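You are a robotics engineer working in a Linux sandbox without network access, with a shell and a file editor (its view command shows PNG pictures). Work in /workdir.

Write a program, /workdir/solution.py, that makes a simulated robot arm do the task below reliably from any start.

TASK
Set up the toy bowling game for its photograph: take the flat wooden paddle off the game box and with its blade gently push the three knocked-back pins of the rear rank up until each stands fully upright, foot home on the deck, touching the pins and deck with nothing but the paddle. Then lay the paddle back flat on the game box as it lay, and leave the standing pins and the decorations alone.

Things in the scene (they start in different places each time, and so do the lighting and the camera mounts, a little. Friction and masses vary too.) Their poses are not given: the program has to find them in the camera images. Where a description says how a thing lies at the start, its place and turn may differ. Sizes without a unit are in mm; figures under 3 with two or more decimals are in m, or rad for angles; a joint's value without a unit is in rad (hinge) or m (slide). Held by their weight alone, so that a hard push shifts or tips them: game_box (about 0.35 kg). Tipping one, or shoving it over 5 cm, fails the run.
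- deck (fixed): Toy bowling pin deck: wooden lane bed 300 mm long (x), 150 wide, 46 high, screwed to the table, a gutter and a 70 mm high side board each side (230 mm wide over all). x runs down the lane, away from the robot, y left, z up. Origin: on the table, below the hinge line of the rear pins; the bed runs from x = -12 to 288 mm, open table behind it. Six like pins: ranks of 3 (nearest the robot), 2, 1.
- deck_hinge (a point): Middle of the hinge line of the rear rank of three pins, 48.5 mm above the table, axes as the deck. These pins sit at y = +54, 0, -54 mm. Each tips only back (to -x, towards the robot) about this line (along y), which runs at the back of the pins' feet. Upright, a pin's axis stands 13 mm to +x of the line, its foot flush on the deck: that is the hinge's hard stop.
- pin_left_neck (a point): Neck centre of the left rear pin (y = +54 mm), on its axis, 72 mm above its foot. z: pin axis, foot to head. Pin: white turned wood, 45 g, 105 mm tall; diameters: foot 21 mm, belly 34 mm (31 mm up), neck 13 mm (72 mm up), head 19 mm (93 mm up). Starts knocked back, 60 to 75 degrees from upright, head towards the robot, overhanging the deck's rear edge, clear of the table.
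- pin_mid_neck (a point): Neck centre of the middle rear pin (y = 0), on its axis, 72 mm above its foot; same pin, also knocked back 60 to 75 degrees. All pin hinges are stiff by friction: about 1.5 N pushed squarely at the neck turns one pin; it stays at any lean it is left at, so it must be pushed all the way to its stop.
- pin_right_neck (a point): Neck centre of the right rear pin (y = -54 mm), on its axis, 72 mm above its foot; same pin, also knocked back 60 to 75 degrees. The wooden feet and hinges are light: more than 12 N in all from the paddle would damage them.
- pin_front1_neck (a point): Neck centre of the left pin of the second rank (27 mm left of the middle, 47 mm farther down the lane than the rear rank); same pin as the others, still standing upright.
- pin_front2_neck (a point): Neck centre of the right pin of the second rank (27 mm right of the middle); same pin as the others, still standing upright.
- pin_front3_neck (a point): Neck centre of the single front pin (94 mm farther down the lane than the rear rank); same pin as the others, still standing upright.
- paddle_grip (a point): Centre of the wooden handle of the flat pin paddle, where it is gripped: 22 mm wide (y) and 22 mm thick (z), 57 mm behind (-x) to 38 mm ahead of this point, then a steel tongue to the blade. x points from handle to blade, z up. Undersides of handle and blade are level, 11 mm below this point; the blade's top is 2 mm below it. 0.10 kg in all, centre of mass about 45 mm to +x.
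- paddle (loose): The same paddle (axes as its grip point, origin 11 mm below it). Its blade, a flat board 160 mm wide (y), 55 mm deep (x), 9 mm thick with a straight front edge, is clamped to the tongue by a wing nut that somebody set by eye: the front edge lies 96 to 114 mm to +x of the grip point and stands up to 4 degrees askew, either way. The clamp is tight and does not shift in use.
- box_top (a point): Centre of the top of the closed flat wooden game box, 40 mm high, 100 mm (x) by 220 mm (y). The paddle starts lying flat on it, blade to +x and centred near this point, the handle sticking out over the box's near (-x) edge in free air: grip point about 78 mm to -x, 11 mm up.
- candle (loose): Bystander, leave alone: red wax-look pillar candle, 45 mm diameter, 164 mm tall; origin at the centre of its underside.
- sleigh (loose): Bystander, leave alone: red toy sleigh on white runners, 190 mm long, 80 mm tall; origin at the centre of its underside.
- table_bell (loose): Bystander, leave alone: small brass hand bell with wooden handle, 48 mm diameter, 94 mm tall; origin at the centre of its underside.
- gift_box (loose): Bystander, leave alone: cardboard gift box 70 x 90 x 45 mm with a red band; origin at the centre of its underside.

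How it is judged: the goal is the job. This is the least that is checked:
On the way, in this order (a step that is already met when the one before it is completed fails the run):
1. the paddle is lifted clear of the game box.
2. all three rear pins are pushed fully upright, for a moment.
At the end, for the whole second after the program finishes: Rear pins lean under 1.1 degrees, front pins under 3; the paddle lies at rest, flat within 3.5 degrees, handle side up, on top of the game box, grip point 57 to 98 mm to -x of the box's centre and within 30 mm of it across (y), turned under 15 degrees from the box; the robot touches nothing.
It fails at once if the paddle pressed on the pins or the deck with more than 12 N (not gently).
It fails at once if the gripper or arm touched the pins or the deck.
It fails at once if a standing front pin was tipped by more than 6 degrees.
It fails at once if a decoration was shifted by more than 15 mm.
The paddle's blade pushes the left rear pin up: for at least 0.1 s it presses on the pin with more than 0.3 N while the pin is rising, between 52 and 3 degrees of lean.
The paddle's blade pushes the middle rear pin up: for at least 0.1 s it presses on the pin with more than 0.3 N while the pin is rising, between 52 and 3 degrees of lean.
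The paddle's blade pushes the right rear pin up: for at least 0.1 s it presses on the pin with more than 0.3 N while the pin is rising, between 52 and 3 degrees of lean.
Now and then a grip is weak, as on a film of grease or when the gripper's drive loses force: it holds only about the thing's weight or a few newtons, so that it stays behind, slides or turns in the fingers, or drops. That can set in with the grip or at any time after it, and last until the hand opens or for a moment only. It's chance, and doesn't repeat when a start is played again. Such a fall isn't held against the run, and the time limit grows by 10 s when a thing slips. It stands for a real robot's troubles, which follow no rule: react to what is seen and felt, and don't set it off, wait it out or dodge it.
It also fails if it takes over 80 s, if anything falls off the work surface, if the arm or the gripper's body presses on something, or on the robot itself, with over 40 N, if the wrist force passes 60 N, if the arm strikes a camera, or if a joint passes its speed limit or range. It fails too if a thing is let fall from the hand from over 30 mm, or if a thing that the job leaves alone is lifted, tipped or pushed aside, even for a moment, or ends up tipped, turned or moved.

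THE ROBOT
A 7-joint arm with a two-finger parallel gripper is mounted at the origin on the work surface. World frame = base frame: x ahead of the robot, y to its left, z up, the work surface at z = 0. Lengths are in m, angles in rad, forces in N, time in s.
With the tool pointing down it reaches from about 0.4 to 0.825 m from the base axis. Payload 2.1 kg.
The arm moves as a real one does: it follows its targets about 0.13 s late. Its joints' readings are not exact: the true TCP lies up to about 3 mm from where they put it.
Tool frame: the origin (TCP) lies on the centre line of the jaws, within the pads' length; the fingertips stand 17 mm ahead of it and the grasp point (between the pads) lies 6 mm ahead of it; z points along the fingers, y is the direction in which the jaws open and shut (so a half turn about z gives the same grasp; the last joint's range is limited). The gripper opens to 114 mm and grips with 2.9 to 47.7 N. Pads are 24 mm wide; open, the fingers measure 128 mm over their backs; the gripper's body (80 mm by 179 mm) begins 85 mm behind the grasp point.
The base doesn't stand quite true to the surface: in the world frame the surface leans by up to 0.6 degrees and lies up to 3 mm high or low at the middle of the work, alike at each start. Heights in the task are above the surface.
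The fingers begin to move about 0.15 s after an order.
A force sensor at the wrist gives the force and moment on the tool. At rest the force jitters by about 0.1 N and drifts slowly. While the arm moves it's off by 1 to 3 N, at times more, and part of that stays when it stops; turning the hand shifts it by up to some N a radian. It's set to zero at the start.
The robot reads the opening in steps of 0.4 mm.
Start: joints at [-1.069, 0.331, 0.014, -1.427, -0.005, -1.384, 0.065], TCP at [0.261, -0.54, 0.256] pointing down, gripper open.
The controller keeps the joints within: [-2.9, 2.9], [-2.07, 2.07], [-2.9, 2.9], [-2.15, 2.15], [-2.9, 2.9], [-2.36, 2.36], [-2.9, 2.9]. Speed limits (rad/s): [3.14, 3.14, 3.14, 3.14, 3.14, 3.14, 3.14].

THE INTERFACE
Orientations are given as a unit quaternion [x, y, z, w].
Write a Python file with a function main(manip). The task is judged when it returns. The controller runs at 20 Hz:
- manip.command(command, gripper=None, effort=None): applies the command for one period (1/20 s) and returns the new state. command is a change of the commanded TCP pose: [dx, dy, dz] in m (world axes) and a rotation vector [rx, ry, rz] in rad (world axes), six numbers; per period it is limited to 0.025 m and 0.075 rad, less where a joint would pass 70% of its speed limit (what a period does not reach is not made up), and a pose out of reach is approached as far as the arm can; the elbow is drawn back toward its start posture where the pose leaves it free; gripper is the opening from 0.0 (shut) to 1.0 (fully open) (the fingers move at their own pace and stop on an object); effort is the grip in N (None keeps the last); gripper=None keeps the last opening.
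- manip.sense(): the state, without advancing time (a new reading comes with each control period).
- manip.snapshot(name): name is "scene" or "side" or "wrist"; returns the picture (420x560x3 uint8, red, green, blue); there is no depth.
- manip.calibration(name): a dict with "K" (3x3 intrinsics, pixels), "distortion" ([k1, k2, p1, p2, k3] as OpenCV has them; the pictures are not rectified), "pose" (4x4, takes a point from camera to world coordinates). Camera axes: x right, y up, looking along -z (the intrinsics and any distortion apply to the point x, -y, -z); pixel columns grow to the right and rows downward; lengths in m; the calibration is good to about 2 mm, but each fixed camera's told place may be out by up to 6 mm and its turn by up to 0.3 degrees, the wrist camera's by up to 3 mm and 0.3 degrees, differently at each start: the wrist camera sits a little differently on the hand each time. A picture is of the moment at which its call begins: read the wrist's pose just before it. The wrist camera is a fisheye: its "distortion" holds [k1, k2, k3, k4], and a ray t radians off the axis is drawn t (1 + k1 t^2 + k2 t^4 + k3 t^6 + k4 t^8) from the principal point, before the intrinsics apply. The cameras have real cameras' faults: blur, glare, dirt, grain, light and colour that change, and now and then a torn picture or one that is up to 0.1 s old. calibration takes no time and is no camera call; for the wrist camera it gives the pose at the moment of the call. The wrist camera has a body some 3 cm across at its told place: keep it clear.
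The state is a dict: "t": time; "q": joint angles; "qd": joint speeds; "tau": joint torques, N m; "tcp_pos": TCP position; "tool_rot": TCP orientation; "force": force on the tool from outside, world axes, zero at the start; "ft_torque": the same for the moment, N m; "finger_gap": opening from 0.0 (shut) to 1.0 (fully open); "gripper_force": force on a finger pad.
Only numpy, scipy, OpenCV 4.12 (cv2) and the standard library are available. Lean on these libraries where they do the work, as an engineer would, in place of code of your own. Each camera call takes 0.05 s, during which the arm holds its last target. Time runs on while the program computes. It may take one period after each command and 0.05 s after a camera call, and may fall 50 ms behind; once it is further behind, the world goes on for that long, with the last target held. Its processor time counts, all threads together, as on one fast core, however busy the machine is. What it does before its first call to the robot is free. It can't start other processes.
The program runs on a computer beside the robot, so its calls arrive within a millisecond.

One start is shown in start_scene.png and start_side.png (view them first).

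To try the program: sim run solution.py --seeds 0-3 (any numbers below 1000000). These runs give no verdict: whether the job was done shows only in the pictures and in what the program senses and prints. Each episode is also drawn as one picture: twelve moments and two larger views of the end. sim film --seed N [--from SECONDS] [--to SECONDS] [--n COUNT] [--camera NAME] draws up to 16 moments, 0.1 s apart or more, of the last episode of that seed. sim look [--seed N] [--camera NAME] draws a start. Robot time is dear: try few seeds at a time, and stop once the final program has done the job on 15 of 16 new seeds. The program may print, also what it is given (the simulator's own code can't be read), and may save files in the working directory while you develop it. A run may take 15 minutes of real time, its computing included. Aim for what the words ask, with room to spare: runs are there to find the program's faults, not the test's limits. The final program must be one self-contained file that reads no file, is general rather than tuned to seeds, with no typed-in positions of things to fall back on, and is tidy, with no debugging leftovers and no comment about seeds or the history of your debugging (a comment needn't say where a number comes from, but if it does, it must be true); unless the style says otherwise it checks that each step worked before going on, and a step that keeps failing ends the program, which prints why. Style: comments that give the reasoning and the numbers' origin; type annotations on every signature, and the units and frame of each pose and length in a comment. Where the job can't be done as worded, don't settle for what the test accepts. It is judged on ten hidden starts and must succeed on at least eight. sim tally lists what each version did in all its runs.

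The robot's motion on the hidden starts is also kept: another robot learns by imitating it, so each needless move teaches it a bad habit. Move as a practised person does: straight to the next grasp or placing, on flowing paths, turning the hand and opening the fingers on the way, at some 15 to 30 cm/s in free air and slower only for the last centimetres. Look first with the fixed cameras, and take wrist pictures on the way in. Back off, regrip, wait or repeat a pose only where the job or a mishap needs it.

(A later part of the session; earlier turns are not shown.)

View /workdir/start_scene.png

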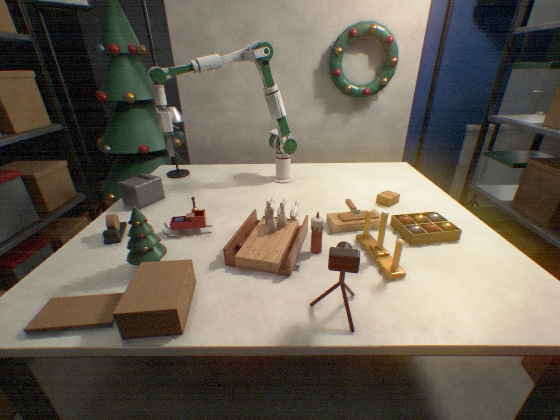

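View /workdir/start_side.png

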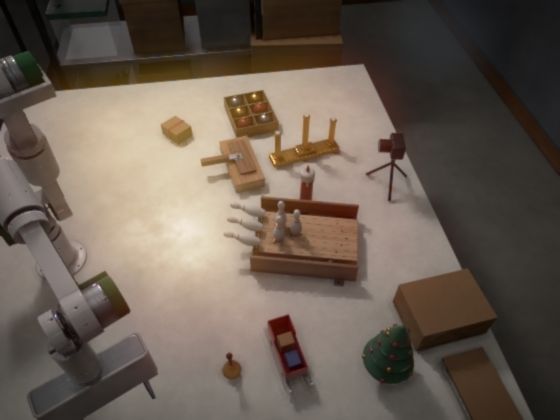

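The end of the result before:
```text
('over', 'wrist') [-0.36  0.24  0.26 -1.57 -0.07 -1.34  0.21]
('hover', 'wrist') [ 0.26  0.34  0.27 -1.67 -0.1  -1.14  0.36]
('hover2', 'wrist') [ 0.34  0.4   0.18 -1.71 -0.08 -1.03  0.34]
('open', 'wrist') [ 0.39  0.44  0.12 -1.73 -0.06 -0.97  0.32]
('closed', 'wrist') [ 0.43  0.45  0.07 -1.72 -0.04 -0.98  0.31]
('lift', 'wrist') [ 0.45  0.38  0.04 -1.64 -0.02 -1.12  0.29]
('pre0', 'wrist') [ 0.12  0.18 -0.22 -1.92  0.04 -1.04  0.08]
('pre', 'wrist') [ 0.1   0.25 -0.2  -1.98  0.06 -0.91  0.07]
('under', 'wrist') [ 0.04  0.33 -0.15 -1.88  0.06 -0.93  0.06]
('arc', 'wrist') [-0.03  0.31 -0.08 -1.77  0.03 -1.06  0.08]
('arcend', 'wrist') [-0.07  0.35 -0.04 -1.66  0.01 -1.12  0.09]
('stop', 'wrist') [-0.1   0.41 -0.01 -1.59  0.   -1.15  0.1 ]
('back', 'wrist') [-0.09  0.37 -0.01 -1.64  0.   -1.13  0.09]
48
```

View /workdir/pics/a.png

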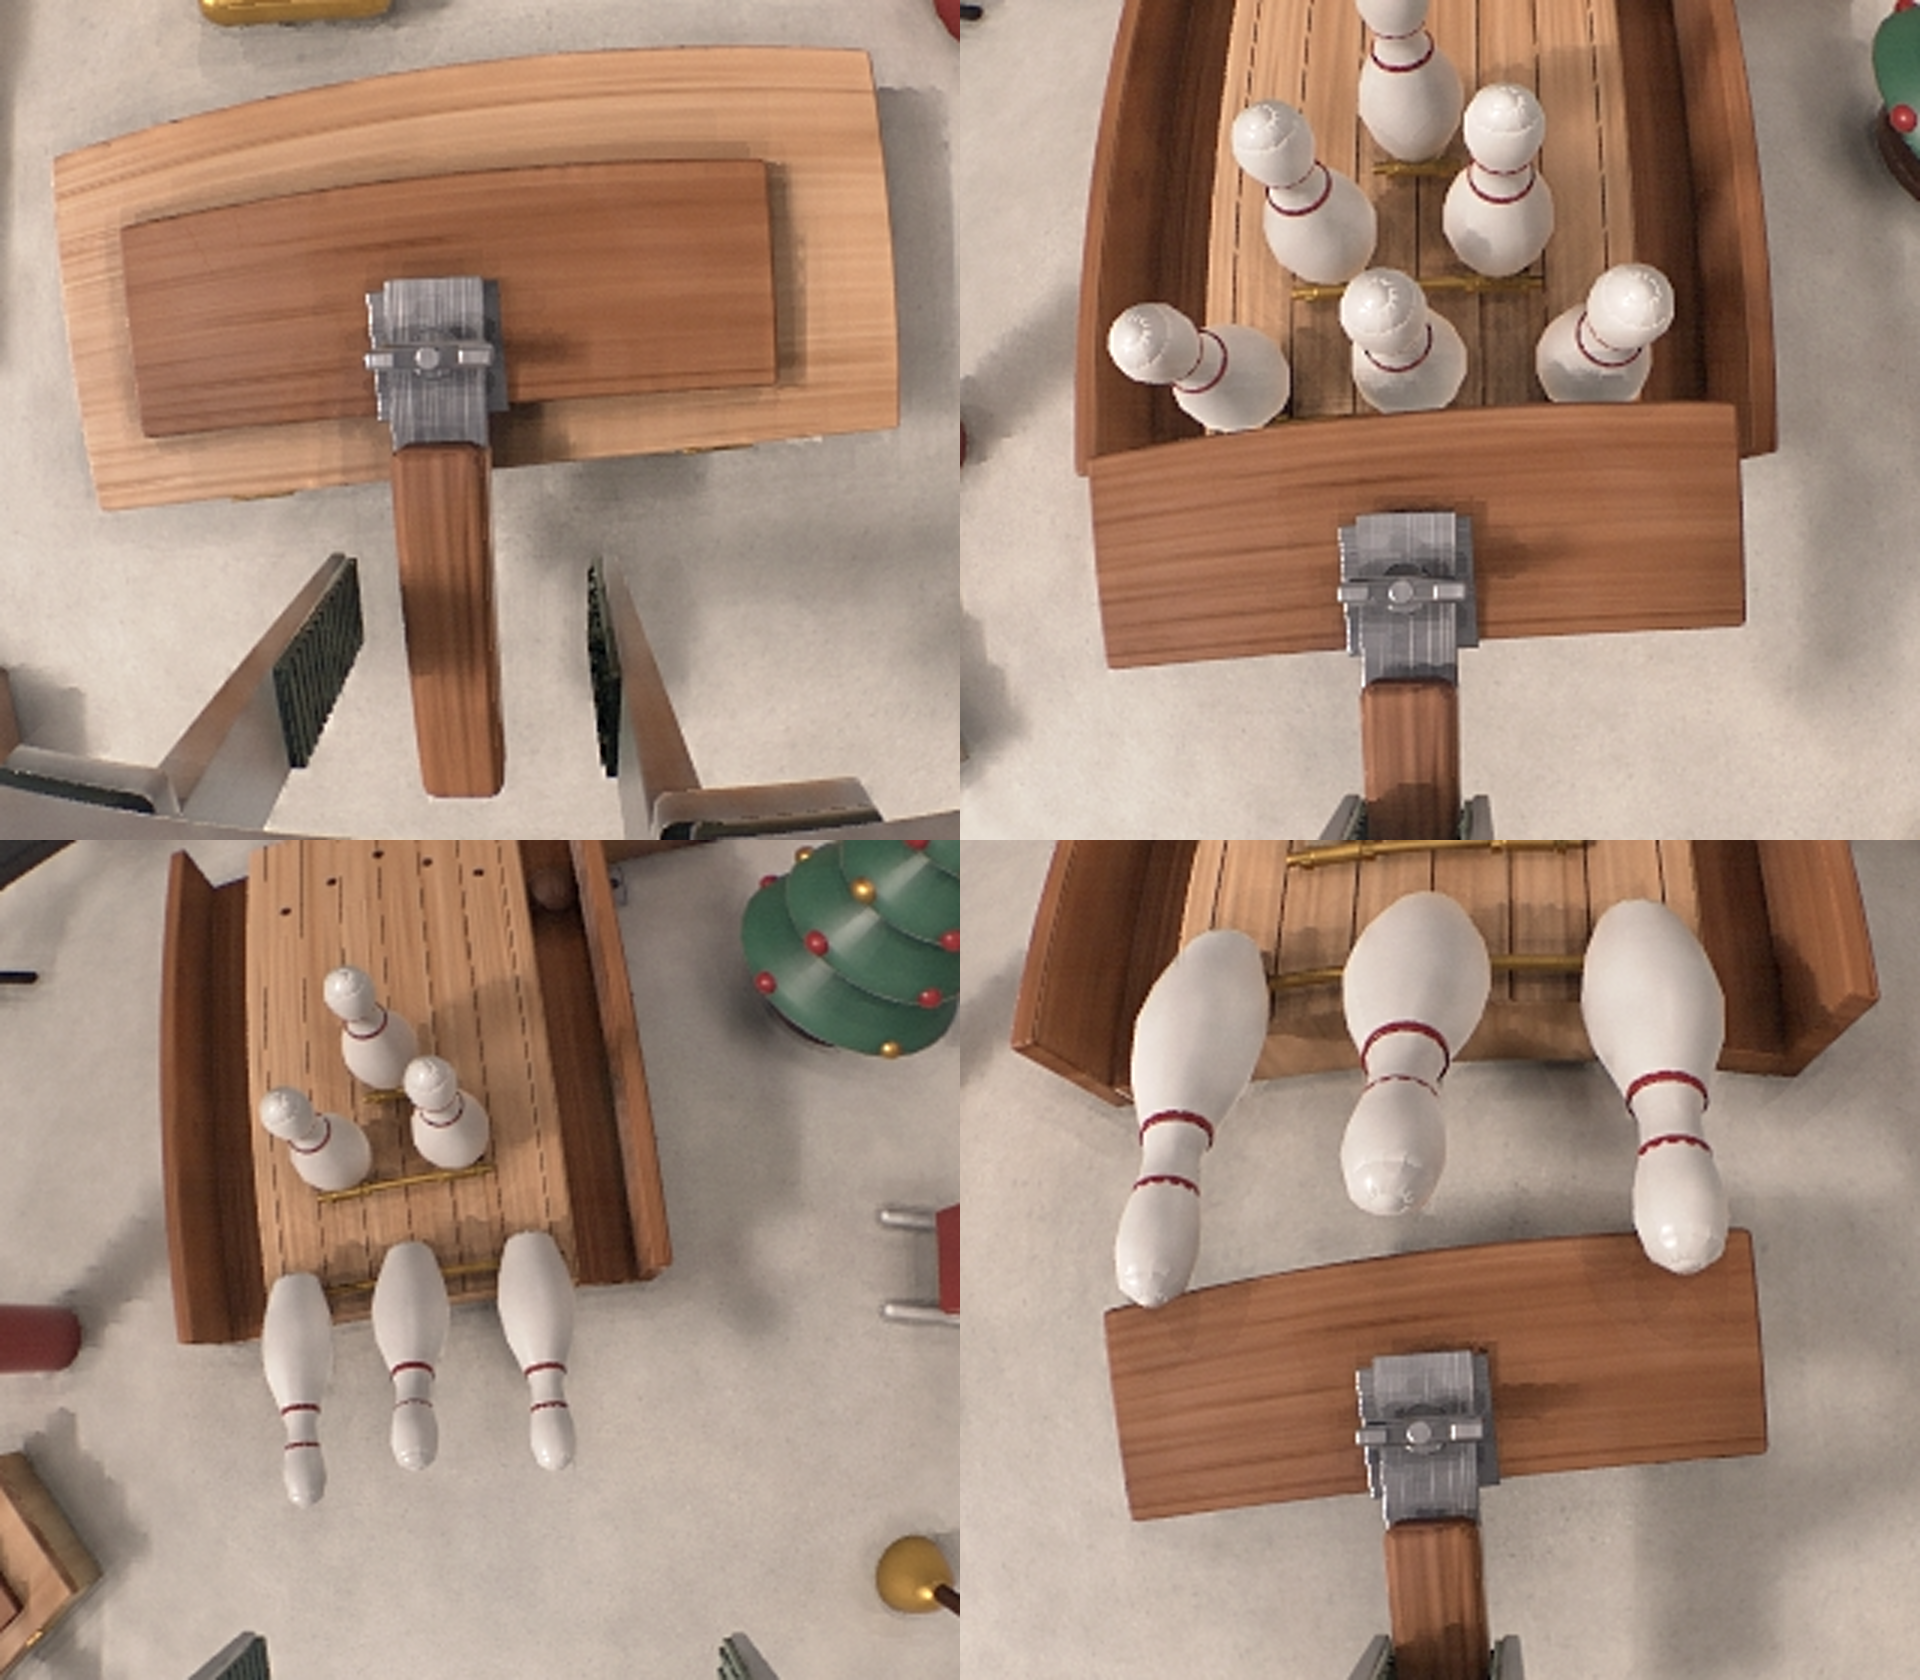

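```bash
cd /workdir; cat > dev/head.py <<'E'
"""Stand the three rear bowling pins up with the paddle, then lay the paddle back.

The side camera finds the deck, the game box and the paddle. The wrist camera then
refines each of them by fitting its known outline to the edges in the picture. The
blade, turned parallel to the hinge line, goes under the pins' heads, follows them
up on an arc and presses them home by feel.

Units are m, rad, N and s. A pose is a 4x4 matrix that takes points from the thing's
own frame to the frame named beside it. Sizes come from the task's description unless
a comment says otherwise.
"""
from __future__ import annotations

from dataclasses import dataclass
from typing import Any, Callable

import cv2
import numpy as np
from scipy.interpolate import BSpline
from scipy.optimize import least_squares
from scipy.spatial.transform import Rotation

Array = np.ndarray
DEG = np.pi / 180

# Deck frame (m): origin on the table below the hinge line, x down the lane, z up.
DECK_REAR, DECK_FRONT = -0.012, 0.288
BED_HALF, BED_TOP = 0.075, 0.046
BOARD_HALF, BOARD_TOP = 0.115, 0.070
HINGE_Z = 0.0485
PIN_AXIS_X = 0.013  # an upright pin's axis, ahead of its hinge
REAR_PIN_Y = (0.054, 0.0, -0.054)
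FRONT_PIN_XY = ((0.047, 0.027), (0.047, -0.027), (0.094, 0.0))  # from the rear rank
HEAD_UP, HEAD_RADIUS = 0.093, 0.0095  # m, above the foot
# A pin as two ellipsoids: height above the foot, radius, half length (m). The half
# lengths are chosen to pass through the foot's rim and the top of the head.
PIN_LOBES = np.array([[0.031, 0.017, 0.037], [HEAD_UP, HEAD_RADIUS, 0.012]])

# Paddle frame (m): origin at the grip point, x to the blade, z up.
HANDLE_REAR, HANDLE_FRONT, HANDLE_HALF = -0.057, 0.038, 0.011
BLADE_HALF, BLADE_DEPTH, BLADE_TOP = 0.080, 0.055, -0.002
UNDERSIDE = -0.011
MEAN_REACH = 0.105  # grip point to front edge, the middle of 96 to 114 mm

# Box frame (m): origin on the table below the box's centre.
BOX_HALF_X, BOX_HALF_Y, BOX_TOP = 0.050, 0.110, 0.040
GRIP_ON_BOX = np.array([-0.078, 0.0, BOX_TOP - UNDERSIDE])


class Failure(Exception):
    """A step that kept failing; the message says why."""


# ---------------------------------------------------------------- geometry


def pose(position: Any = (0, 0, 0), yaw: float = 0, pitch: float = 0, roll: float = 0) -> Array:
    """Pose from a position (m) and z-y-x angles (rad); positive pitch dips the x axis."""
    matrix = np.eye(4)
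    matrix[:3, :3] = Rotation.from_euler("ZYX", [yaw, pitch, roll]).as_matrix()
    matrix[:3, 3] = position
    return matrix


def to_pose(values: Array) -> Array:
    """Pose from [x, y, z (m), yaw, pitch, roll (rad), ...]."""
    return pose(values[:3], *values[3:6])


def to_values(frame: Array) -> Array:
    """[x, y, z (m), yaw, pitch, roll (rad)] of a pose."""
    return np.r_[frame[:3, 3], Rotation.from_matrix(frame[:3, :3]).as_euler("ZYX")]


def apply(frame: Array, points: Any) -> Array:
    """Points (..., 3; m) carried from a pose's own frame to its parent frame."""
    return np.asarray(points) @ frame[:3, :3].T + frame[:3, 3]


def grid(*axes: Any) -> Array:
    """Every combination of the axes' values, one to a row."""
    return np.stack(np.meshgrid(*axes, indexing="ij"), -1).reshape(-1, len(axes))


# ---------------------------------------------------------------- outlines
# An outline is an (n, 2, 3) array of short strokes (m) along a thing's edges. Seen from
# the camera, the darker and warmer side of the edge lies to the left of each stroke.

STROKE = 0.001  # m


def strokes(start: Any, end: Any, spacing: float) -> Array:
    """Strokes along the straight edge from start to end, `spacing` apart (all m)."""
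    start, span = np.asarray(start), np.subtract(end, start)
    length = np.linalg.norm(span)
    count = max(2, round(length / spacing))
    points = start + (np.arange(count)[:, None] + 0.5) / count * span
    return np.stack([points, points + span * STROKE / length], 1)


def block_outline(low: Any, high: Any, eye: Array, spacing: float, along: Any = (0, 1, 2)) -> Array:
    """Silhouette of a wooden block; its corners and the eye are in its own frame (m).

    A silhouette edge joins a face turned to the eye and one turned away. Only edges
    that run along the listed axes are kept.
    """
    bounds = np.array([low, high], float)
    seen = np.array([eye < bounds[0], eye > bounds[1]])
    edges = [np.empty((0, 2, 3))]
    for axis in along:
        first, second = (axis + 1) % 3, (axis + 2) % 3
        for i, j in ((0, 0), (0, 1), (1, 0), (1, 1)):
            if seen[i, first] != seen[j, second]:
                ends = bounds.copy()
                ends[:, first], ends[:, second] = bounds[i, first], bounds[j, second]
                forward = (i == j) == seen[i, first]
                edges.append(strokes(*(ends if forward else ends[::-1]), spacing))
    return np.concatenate(edges)


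def blade_frame(reach: float, skew: float) -> Array:
    """Pose of the middle of the blade's upper front edge in the paddle frame (m, rad)."""
    # The blade turns about the wing nut, which the pictures show some 40 mm behind the edge.
    return pose((reach, 0.040 * np.sin(skew), BLADE_TOP), skew)


BLADE_BLOCK = ((-BLADE_DEPTH, -BLADE_HALF, UNDERSIDE - BLADE_TOP), (0, BLADE_HALF, 0))  # blade frame
HANDLE_BLOCK = ((HANDLE_REAR, -HANDLE_HALF, UNDERSIDE), (HANDLE_FRONT, HANDLE_HALF, -UNDERSIDE))

# A shape is called with a guess at its parameters, the eye (m, world) and a spacing (m).
# It settles which edges are in sight and returns the function from parameters to their
# outline in the world. The first six parameters are the thing's pose, as in to_pose.
Outliner = Callable[[Array], Array]
Shape = Callable[[Array, Array, float], Outliner]


def box_shape(guess: Array, eye: Array, spacing: float) -> Outliner:
    """The game box."""
    eye = apply(np.linalg.inv(to_pose(guess)), eye)
    edges = block_outline((-BOX_HALF_X, -BOX_HALF_Y, 0), (BOX_HALF_X, BOX_HALF_Y, BOX_TOP), eye, spacing)
    return lambda values: apply(to_pose(values), edges)


def paddle_shape(guess: Array, eye: Array, spacing: float) -> Outliner:
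    """The paddle; two more parameters give the blade's reach (m) and skew (rad)."""
    eye = apply(np.linalg.inv(to_pose(guess)), eye)
    handle = block_outline(*HANDLE_BLOCK, eye, spacing * 0.7, along=(0, 1))
    blade_eye = apply(np.linalg.inv(blade_frame(*guess[6:])), eye)
    blade = block_outline(*BLADE_BLOCK, blade_eye, spacing, along=(0, 1))
    # The steel clamp, 30 mm wide in the pictures, covers the middle of the rear edge.
    blade = blade[(blade[:, 0, 0] > -BLADE_DEPTH / 2) | (np.abs(blade[:, 0, 1]) > 0.018)]
    return lambda values: apply(
        to_pose(values), np.concatenate([handle, apply(blade_frame(*values[6:]), blade)]))


def lobe_frames(leans: Array) -> Array:
    """(12, 4, 4) maps from the unit ball to the pins' bellies and heads, deck frame (m)."""
    hinges = [(0.0, y) for y in REAR_PIN_Y] + list(FRONT_PIN_XY)
    pins = np.tile(np.eye(4), (6, 1, 1))
    pins[:3, :3, :3] = Rotation.from_rotvec(np.outer(leans, (0, -1, 0))).as_matrix()
    pins[:, :2, 3], pins[:, 2, 3] = hinges, HINGE_Z
    lobes = np.array([np.diag([radius, radius, half, 1]) for _, radius, half in PIN_LOBES])
    lobes[:, 0, 3], lobes[:, 2, 3] = PIN_AXIS_X, PIN_LOBES[:, 0] + BED_TOP - HINGE_Z
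    return (pins[:, None] @ lobes).reshape(12, 4, 4)


def deck_shape(guess: Array, eye: Array, spacing: float) -> Outliner:
    """The deck and its pins; three more parameters give the rear pins' leans (rad)."""
    eye = apply(np.linalg.inv(to_pose(guess)), eye)
    wide = 2 * spacing
    bed = block_outline((DECK_REAR, -BED_HALF, 0), (DECK_FRONT, BED_HALF, BED_TOP), eye, wide, along=(1,))
    boards = block_outline((DECK_REAR, -BOARD_HALF, 0), (DECK_FRONT, BOARD_HALF, BOARD_TOP), eye, wide, along=(0, 2))
    wood = np.concatenate([
        bed, boards,  # then the bed's sides: the gutters are darker than the bed
        strokes((DECK_REAR, BED_HALF, BED_TOP), (DECK_FRONT, BED_HALF, BED_TOP), wide),
        strokes((DECK_FRONT, -BED_HALF, BED_TOP), (DECK_REAR, -BED_HALF, BED_TOP), wide)])

    # Each lobe's silhouette is a circle on its unit ball, square to the line of sight.
    # The pins are white, so the strokes run clockwise.
    to_ball = np.linalg.inv(lobe_frames(guess[6:]))
    eyes = to_ball[:, :3, :3] @ eye + to_ball[:, :3, 3]
    sight = eyes / np.linalg.norm(eyes, axis=1, keepdims=True)
    across = np.cross(sight, (0.6, 0.8, 0))
    across /= np.linalg.norm(across, axis=1, keepdims=True)
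    turn = np.arange(0, 2 * np.pi, spacing / 0.015)[:, None, None] - np.array([0, 0.05])[:, None]
    rims = (np.cos(turn) * across[:, None, None] + np.sin(turn) * np.cross(sight, across)[:, None, None])
    # Towards the foot and the neck a pin is not an ellipsoid.
    height = rims[:, :, 0, 2]
    true_to_pin = (height > -0.6) & ((height < 0.6) | (np.arange(12) % 2 == 1)[:, None])

    def in_deck(leans: Array) -> Array:
        frames = lobe_frames(leans)
        pins = rims @ frames[:, None, :3, :3].swapaxes(2, 3) + frames[:, None, None, :3, 3]
        return np.concatenate([wood, pins[true_to_pin]])

    # Drop strokes on or just beside another lobe: hidden, or white against white.
    rays = (in_deck(guess[6:])[:, 0] - eye) @ to_ball[:, :3, :3].swapaxes(1, 2)
    miss = np.linalg.norm(np.cross(rays, eyes[:, None]), axis=2) / np.linalg.norm(rays, axis=2)
    owner = np.r_[np.full(len(wood), -1), np.nonzero(true_to_pin)[0]]
    clear = ((miss > 1.1) | (owner == np.arange(12)[:, None])).all(0)
    return lambda values: apply(to_pose(values), in_deck(values[6:])[clear])


# ---------------------------------------------------------------- pictures


@dataclass
class Fit:
    """A shape fitted to a picture."""

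    values: Array  # the shape's parameters (m, rad), pose in the world first
    support: float  # share of the outline in sight that lies on an edge of the picture

    @property
    def frame(self) -> Array:
        """The thing's pose in the world."""
        return to_pose(self.values)


class View:
    """A picture freed of lens distortion and reduced to one channel, `tone`.

    Tone rises as a surface gets warmer and darker: pins and table, then box and lane
    bed, then paddle and side boards. It is built from logarithms, so its steps hardly
    depend on how bright the light is or what colour it has.
    """

    def __init__(self, picture: Array, calibration: dict[str, Array]) -> None:
        lens, distortion = calibration["K"], calibration["distortion"]
        self.intrinsics = lens.copy()
        size = picture.shape[1::-1]
        if len(distortion) == 4:  # a fisheye needs a larger canvas once it is straightened
            size = (760, 540)
            self.intrinsics[:2, 2] = 380, 340
            maps = cv2.fisheye.initUndistortRectifyMap(lens, distortion, None, self.intrinsics, size, cv2.CV_32FC1)
        else:
            maps = cv2.initUndistortRectifyMap(lens, distortion, None, self.intrinsics, size, cv2.CV_32FC1)
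        colour = cv2.GaussianBlur(picture.astype(np.float32), (0, 0), 0.7)
        logs = np.log(colour + 0.1 * np.median(colour[::4, ::4]) + 2)  # the offset tames grain in the dark
        tone = (logs[..., 0] - 0.4 * logs[..., 1] - 0.9 * logs[..., 2]).astype(np.float32)
        self.tone = cv2.remap(tone, *maps, cv2.INTER_LINEAR, borderMode=cv2.BORDER_REPLICATE)
        self.usable = cv2.remap(np.ones_like(tone, np.uint8), *maps, cv2.INTER_NEAREST)
        self.usable = cv2.erode(self.usable, np.ones((7, 7)), borderValue=0)
        self.eye = calibration["pose"][:3, 3]  # m, world
        # World to pixels; the told camera axes have y up and look along -z.
        self.matrix = self.intrinsics @ np.diag([1, -1, -1]) @ np.linalg.inv(calibration["pose"])[:3]

    def project(self, points: Array) -> Array:
        """Pixels (..., 2) of world points (..., 3; m)."""
        image = points @ self.matrix[:, :3].T + self.matrix[:, 3]
        return image[..., :2] / np.maximum(image[..., 2:], 1e-3)

    def hide(self, frame: Array, block: Any) -> None:
        """Ignore what lies behind a block (two corners, m) that has this world pose."""
        corners = self.project(apply(frame, grid(*np.transpose(block))))
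        hull = cv2.convexHull(np.clip(corners, -5000, 5000).astype(np.int32))
        cv2.fillConvexPoly(self.usable, hull, 0)
        cv2.polylines(self.usable, [hull], True, 0, 7)

    @staticmethod
    def sample(image: Array, pixels: Array) -> Array:
        """The image's values at (n, m, 2) pixels, zero outside it."""
        return cv2.remap(image, pixels.astype(np.float32), None, cv2.INTER_LINEAR)

    def edges(self, outline: Array) -> tuple[Array, Array]:
        """Pixels of an outline's strokes, and unit normals towards the higher tone."""
        pixels = self.project(outline)
        run = pixels[..., 1, :] - pixels[..., 0, :]
        run /= np.hypot(run[..., :1], run[..., 1:]) + 1e-9
        return pixels[..., 0, :], run[..., ::-1] * (1, -1)

    def score(self, outlines: Array, reach: float) -> Array:
        """How well each of (k, n, 2, 3) outlines sits within `reach` pixels of edges, 0 to 1."""
        tone = cv2.GaussianBlur(self.tone, (0, 0), reach / 2)
        scores = []
        for batch in np.array_split(outlines, len(outlines) // 500 + 1):
            pixels, normals = self.edges(batch)
            step = self.sample(tone, pixels + reach * normals) - self.sample(tone, pixels - reach * normals)
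            # Saturating the step keeps one strong edge from outvoting a whole outline.
            scores.append((np.tanh(step / 0.15) * self.sample(self.usable, pixels)).mean(1))
        return np.concatenate(scores)

    def search(self, shape: Shape, guess: Array, places: Array, reach: float, keep: int = 1) -> list[Array]:
        """The best distinct parameters among level places, rows of world x, y (m) and yaw (rad)."""
        local = apply(np.linalg.inv(pose((*guess[:2], 0), guess[3])), shape(guess, self.eye, 0.016)(guess))
        flat = (local[..., 0] + 1j * local[..., 1]) * np.exp(1j * places[:, 2, None, None])
        flat += (places[:, 0] + 1j * places[:, 1])[:, None, None]
        scores = self.score(np.stack([flat.real, flat.imag, np.broadcast_to(local[..., 2], flat.shape)], -1), reach)
        found = []
        for _ in range(keep):
            best = places[np.argmax(scores)]
            scores[np.linalg.norm(places[:, :2] - best[:2], axis=1) < 0.02] = -1
            found.append(guess.copy())
            found[-1][[0, 1, 3]] = best
        return found

    def fit(self, shape: Shape, guess: Array, spread: Any, reaches: Any = (8, 4, 2.5)) -> Fit:
        """Pull a shape onto the edges within each of `reaches` pixels in turn.

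        `spread` is how far each parameter may plausibly be from the guess (m, rad).
        """
        spread = np.asarray(spread, float)
        values, support = guess.copy(), 0.0
        for reach in reaches:
            outliner = shape(values, self.eye, 0.005)
            pixels, normals = self.edges(outliner(values))
            in_sight = self.sample(self.usable, pixels[None])[0] > 0
            offsets, strength = self.nearest_edges(pixels, normals, reach)
            use = in_sight & (strength > 0.02)
            if use.sum() < 20:
                return Fit(guess, 0.0)
            # The strokes' shifts in pixels are linear in a small change of the parameters.
            slopes = np.stack([((self.project(outliner(values + nudge)[:, 0]) - pixels) * normals).sum(1)
                               for nudge in np.diag(spread * 0.01)], 1) / 0.01
            weight = np.minimum(strength[use] / 0.08, 1) / (reach / 4)
            system = np.vstack([slopes[use] * weight[:, None], np.eye(len(guess))])
            wanted = np.r_[offsets[use] * weight, (guess - values) / spread]
            count = use.sum()
            change = least_squares(
                lambda x: system @ x - wanted, np.zeros(len(guess)), lambda x: system,
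                loss=lambda squares: outlier_loss(squares, count), max_nfev=12, ftol=1e-4).x
            values = values + change * spread
            support = (np.abs(slopes @ change - offsets)[use] < 1.2).sum() / in_sight.sum()
        return Fit(values, support)

    def nearest_edges(self, pixels: Array, normals: Array, reach: float) -> tuple[Array, Array]:
        """Offset (pixels) and steepness (tone per pixel) of the best edge along each normal."""
        steps = np.arange(-reach - 1, reach + 1.01, 0.5)
        line = pixels[:, None] + steps[:, None] * normals[:, None]
        side = 1.5 * normals[:, None, ::-1] * (1, -1)  # three parallel lines average the grain out
        profile = sum(self.sample(self.tone, line + k * side) for k in (-1, 0, 1)) / 3
        slope = profile[:, 2:] - profile[:, :-2]
        inner = slope[:, 1:-1]
        peaks = np.where((inner >= slope[:, :-2]) & (inner > slope[:, 2:]), inner, 0)
        best = np.argmax(peaks * (1 - 0.5 * (steps[2:-2] / reach) ** 2), 1)
        rows = np.arange(len(best))
        before, top, after = (slope[rows, best + k] for k in range(3))
        shift = (after - before) / np.maximum(2 * (2 * top - before - after), 1e-6)  # a parabola's apex
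        return steps[best + 2] + 0.5 * np.clip(shift, -1, 1), peaks[rows, best]


def outlier_loss(squares: Array, count: int) -> Array:
    """Loss for least_squares: Cauchy on the first `count` terms (edges), square on the rest (priors)."""
    loss = np.array([np.log1p(squares), 1 / (1 + squares), np.zeros_like(squares)])
    loss[0, count:], loss[1, count:] = squares[count:], 1
    return loss


# ---------------------------------------------------------------- first look

FIXED = 1e-5  # a spread that holds a parameter still


def wooden_places(view: View, height: float, ahead: float) -> Array:
    """Places (world x, y in m; yaw) in the arm's reach with wood `ahead` m along their x axis.

    Deck and paddle both point away from the robot, so the yaw is within 45 degrees of x.
    """
    spots = grid(np.arange(0.35, 1.0, 0.008), np.arange(-0.6, 0.6, 0.008), [height])
    pixels = view.project(spots)[None]
    tone = view.sample(cv2.blur(view.tone, (7, 7)), pixels)[0]
    in_sight = view.sample(view.usable, pixels)[0] > 0
    spots = spots[in_sight & (tone > np.median(tone[in_sight]) + 0.15)]  # the median is the table
    places = np.array([(x, y, yaw) for x, y, _ in spots for yaw in np.arange(-45, 46, 6) * DEG]).reshape(-1, 3)
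    places[:, :2] -= ahead * np.c_[np.cos(places[:, 2]), np.sin(places[:, 2])]
    radius = np.hypot(places[:, 0], places[:, 1])
    return places[(radius > 0.4) & (radius < 0.9)]


def laden_box_shape(guess: Array, eye: Array, spacing: float) -> Outliner:
    """The game box with the paddle on it as described, which no other box resembles."""
    def paddle_on(values: Array) -> Array:
        return np.r_[apply(to_pose(values), GRIP_ON_BOX), values[3:6], MEAN_REACH, 0]

    box, paddle = box_shape(guess, eye, spacing * 1.5), paddle_shape(paddle_on(guess), eye, spacing)
    return lambda values: np.concatenate([box(values), paddle(paddle_on(values))])


def find_level_thing(view: View, shape: Shape, places: Array, extras: Any, extra_spread: Any) -> Fit:
    """Search the places for a thing that stands on the table and fit the best few."""
    if len(places) == 0:
        return Fit(np.zeros(6 + len(extras)), 0.0)
    guess = np.r_[places[:, :2].mean(0), np.zeros(4), extras]
    spread = np.r_[0.01, 0.01, FIXED, 0.1, FIXED, FIXED, extra_spread]
    fits = [view.fit(shape, start, spread, (4, 2.5)) for start in view.search(shape, guess, places, 2.5, keep=3)]
    return max(fits, key=lambda fit: fit.support)
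E
cat > dev/t1.py <<'E'
import sys,time,pickle,glob;sys.path.insert(0,'dev')
from head import *
np.set_printoptions(precision=3,suppress=True,linewidth=200)
def draw(v,items,sc=2):
    t=v.tone;lo,hi=np.percentile(t,[2,99]);im=cv2.cvtColor(np.clip((t-lo)/(hi-lo)*255,0,255).astype('u1'),cv2.COLOR_GRAY2BGR)
    im[v.usable==0]//=2
    im=cv2.resize(im,None,fx=sc,fy=sc)
    for sh,val in items:
        p,n=v.edges(sh(val,v.eye,.005)(val))
        for a,b in zip(p,n):
            a=(a+.5)*sc-.5
            if abs(a).max()<5000:cv2.line(im,tuple(a.round().astype(int)),tuple((a+b*3).round().astype(int)),(0,255,0));cv2.circle(im,tuple(a.round().astype(int)),1,(0,0,255),-1)
    return im
if __name__=='__main__':
  d=pickle.load(open('data/g0.pkl','rb'));O=[]
  for k in range(1,46):
    im=cv2.imread(f'pics/look_{k}.png')[...,::-1];t=time.process_time()
    v=View(im,d['side_cal'])
    pl=wooden_places(v,BED_TOP,.2);D=find_level_thing(v,deck_shape,pl,[67*DEG]*3,[.1]*3)
    pl2=wooden_places(v,BOX_TOP,0);B=find_level_thing(v,laden_box_shape,pl2,[],[])
    print(k,len(pl),len(pl2),'%.2f'%(time.process_time()-t),D.values[[0,1,3,6,7,8]],'%.2f'%D.support,B.values[[0,1,3]],'%.2f'%B.support,to_values(np.linalg.inv(D.frame)@B.frame)[[0,1,3]])
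    O.append(draw(v,[(deck_shape,D.values),(laden_box_shape,B.values)],1)[90:320,170:430])
  cv2.imwrite('pics/a.png',np.vstack([np.hstack(O[i:i+7]) for i in range(0,42,7)]))
E
OMP_NUM_THREADS=1 OPENBLAS_NUM_THREADS=1 python3 dev/t1.py
```

View /workdir/pics/a.png

```text
1 63106 50608 2.66 [ 0.616  0.017 -0.027  1.061  1.176  1.151] 0.57 [0.662 0.265 0.065] 0.73 [0.04  0.249 0.093]
2 56706 42256 2.04 [ 0.662 -0.147 -0.223  1.061  1.086  1.017] 0.53 [ 0.635  0.202 -0.108] 0.76 [-0.104  0.335  0.115]
3 62292 49360 2.14 [ 0.609 -0.115 -0.108  1.048  1.083  1.097] 0.57 [ 0.656  0.519 -0.302] 0.42 [-0.022  0.636 -0.193]
4 64609 50672 2.11 [ 0.667 -0.008 -0.445  1.487  1.196  1.162] 0.66 [0.617 0.586 0.135] 0.56 [-0.3    0.514  0.58 ]
5 57433 44976 1.94 [ 0.679 -0.027 -0.117  1.049  1.258  1.111] 0.55 [ 0.57   0.166 -0.12 ] 0.68 [-0.13   0.179 -0.003]
6 64605 52464 2.54 [ 0.633  0.009 -0.282  1.059  0.841  0.903] 0.63 [0.65  0.267 0.281] 0.57 [-0.056  0.253  0.563]
7 56840 47088 2.21 [ 0.671 -0.006 -0.435  1.124  1.019  1.027] 0.64 [0.658 0.543 0.16 ] 0.55 [-0.243  0.492  0.595]
8 54305 49408 1.99 [ 0.587 -0.15  -0.194  1.016  1.008  1.114] 0.61 [0.571 0.186 0.065] 0.68 [-0.08   0.327  0.259]
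9 52319 46592 2.23 [ 0.618 -0.06  -0.175  1.27   1.091  1.121] 0.55 [0.479 0.369 0.358] 0.61 [-0.211  0.398  0.533]
10 53450 36496 1.78 [ 0.678 -0.113 -0.182  1.068  1.07   1.12 ] 0.64 [0.804 0.356 0.616] 0.31 [0.039 0.484 0.799]
11 54939 48112 2.25 [ 0.62  -0.104 -0.572  1.527  1.405  1.408] 0.56 [0.439 0.371 0.006] 0.60 [-0.41   0.302  0.578]
12 61396 48720 2.08 [ 0.609 -0.001  0.361  1.014  1.065  1.125] 0.63 [ 0.602  0.307 -0.064] 0.63 [ 0.103  0.291 -0.425]
13 66314 52496 2.41 [ 0.636 -0.065 -0.005  0.948  1.049  1.144] 0.57 [ 0.469  0.339 -0.131] 0.47 [-0.169  0.403 -0.126]
14 51760 42272 1.89 [ 0.675 -0.119 -0.136  1.067  1.024  0.993] 0.49 [0.528 0.283 0.281] 0.60 [-0.2    0.379  0.418]
15 56854 52064 2.84 [ 0.559 -0.035 -0.198  1.141  1.107  0.867] 0.62 [0.477 0.253 0.026] 0.55 [-0.137  0.266  0.223]
16 58055 50416 2.39 [ 0.599 -0.011  0.268  0.956  1.116  1.238] 0.68 [0.475 0.372 0.351] 0.64 [-0.018  0.403  0.083]
17 57456 42400 2.41 [ 0.671 -0.134 -0.095  0.926  1.136  1.113] 0.60 [0.553 0.267 0.193] 0.57 [-0.155  0.388  0.288]
18 40382 38400 1.98 [ 0.542 -0.174 -0.122  1.109  1.149  1.154] 0.52 [0.514 0.195 0.203] 0.53 [-0.073  0.363  0.325]
19 55836 48640 2.74 [ 0.579 -0.201 -0.162  1.043  1.072  1.075] 0.54 [0.711 0.495 0.163] 0.53 [0.018 0.709 0.325]
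20 56872 51280 2.77 [ 0.623 -0.105 -0.213  0.994  0.956  0.959] 0.57 [0.675 0.525 0.066] 0.46 [-0.083  0.627  0.278]
21 53687 41648 2.52 [ 0.554 -0.092  0.224  1.05   0.895  1.123] 0.53 [0.634 0.57  0.138] 0.62 [ 0.225  0.628 -0.087]
22 57860 49136 2.90 [ 0.618 -0.14   0.146  1.049  1.04   0.987] 0.57 [0.518 0.316 0.274] 0.76 [-0.033  0.466  0.127]
23 52081 40480 2.51 [ 0.622 -0.064 -0.328  1.057  1.107  0.998] 0.51 [0.699 0.522 0.079] 0.50 [-0.116  0.579  0.407]
24 62461 47072 2.99 [ 0.623 -0.018 -0.16   1.121  0.874  1.093] 0.63 [ 0.677  0.263 -0.139] 0.66 [0.008 0.286 0.021]
25 54331 53280 2.76 [ 0.543 -0.053  0.053  1.021  1.118  1.116] 0.58 [0.45  0.243 0.345] 0.76 [-0.078  0.301  0.292]
26 47248 39184 2.28 [ 0.648 -0.141  0.33   1.238  1.162  1.141] 0.37 [0.662 0.562 0.181] 0.52 [ 0.241  0.66  -0.149]
27 50916 43328 2.53 [ 0.671 -0.076  0.251  1.158  1.137  1.099] 0.58 [0.524 0.182 0.   ] 0.48 [-0.079  0.286 -0.251]
28 52542 45200 2.60 [ 0.613 -0.116 -0.729  1.21   1.102  1.128] 0.64 [0.553 0.181 0.401] 0.68 [-0.242  0.181  1.13 ]
29 25852 17744 1.21 [ 0.56  -0.091 -0.157  1.175  1.173  1.098] 0.56 [0.663 0.579 0.228] 0.35 [-0.004  0.677  0.385]
30 56082 50704 3.07 [ 0.587 -0.089 -0.186  1.262  1.166  1.176] 0.57 [ 0.561  0.169 -0.075] 0.60 [-0.073  0.249  0.111]
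31 34975 25776 1.46 [ 0.54  -0.224  0.184  1.169  1.169  1.169] 0.23 [0.681 0.523 0.165] 0.44 [ 0.274  0.709 -0.018]
32 59962 47552 2.43 [ 0.61  -0.136 -0.558  0.998  1.086  0.989] 0.52 [0.646 0.224 0.216] 0.63 [-0.16   0.325  0.774]
33 50152 38880 2.49 [ 0.595 -0.107 -0.536  1.169  1.171  1.164] 0.53 [0.646 0.293 0.135] 0.51 [-0.16   0.37   0.671]
34 54157 52912 2.87 [ 0.528 -0.01   0.147  1.118  1.174  1.132] 0.58 [0.638 0.536 0.165] 0.53 [0.189 0.524 0.018]
35 53255 47344 2.56 [ 0.579 -0.11  -0.212  1.152  0.984  1.114] 0.56 [0.568 0.236 0.336] 0.57 [-0.084  0.336  0.548]
36 58810 52160 3.00 [ 0.594 -0.172 -0.606  1.14   0.898  0.945] 0.48 [0.578 0.211 0.336] 0.57 [-0.231  0.305  0.942]
37 50379 48112 2.51 [ 0.584 -0.095 -0.213  1.127  1.101  1.099] 0.65 [0.639 0.537 0.117] 0.53 [-0.079  0.63   0.329]
38 50523 47904 2.48 [ 0.557 -0.156 -0.316  1.08   1.07   1.042] 0.68 [0.512 0.192 0.162] 0.73 [-0.15   0.317  0.478]
39 54787 46128 1.96 [ 0.612 -0.079 -0.034  1.067  0.969  0.945] 0.56 [0.659 0.523 0.094] 0.50 [0.027 0.603 0.128]
40 59642 52320 2.52 [ 0.578 -0.083 -0.345  1.094  0.961  0.943] 0.58 [0.548 0.235 0.023] 0.62 [-0.135  0.289  0.368]
41 61625 45488 2.19 [ 0.674 -0.088  0.419  0.989  1.073  1.122] 0.58 [0.644 0.203 0.195] 0.61 [ 0.091  0.278 -0.224]
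42 54036 49504 1.94 [ 0.602 -0.118 -0.448  1.083  1.116  1.094] 0.53 [0.518 0.258 0.303] 0.67 [-0.239  0.302  0.751]
43 54852 46784 2.18 [ 0.591 -0.175 -0.066  0.962  0.991  1.023] 0.58 [ 0.503  0.271 -0.008] 0.56 [-0.117  0.44   0.058]
44 49612 39872 1.69 [ 0.62  -0.145  0.315  1.127  1.165  1.129] 0.61 [0.683 0.583 0.171] 0.50 [ 0.285  0.672 -0.144]
45 58110 49040 2.18 [ 0.627 -0.063  0.29   1.067  1.1    1.209] 0.62 [0.599 0.21  0.31 ] 0.57 [0.051 0.27  0.02 ]
```

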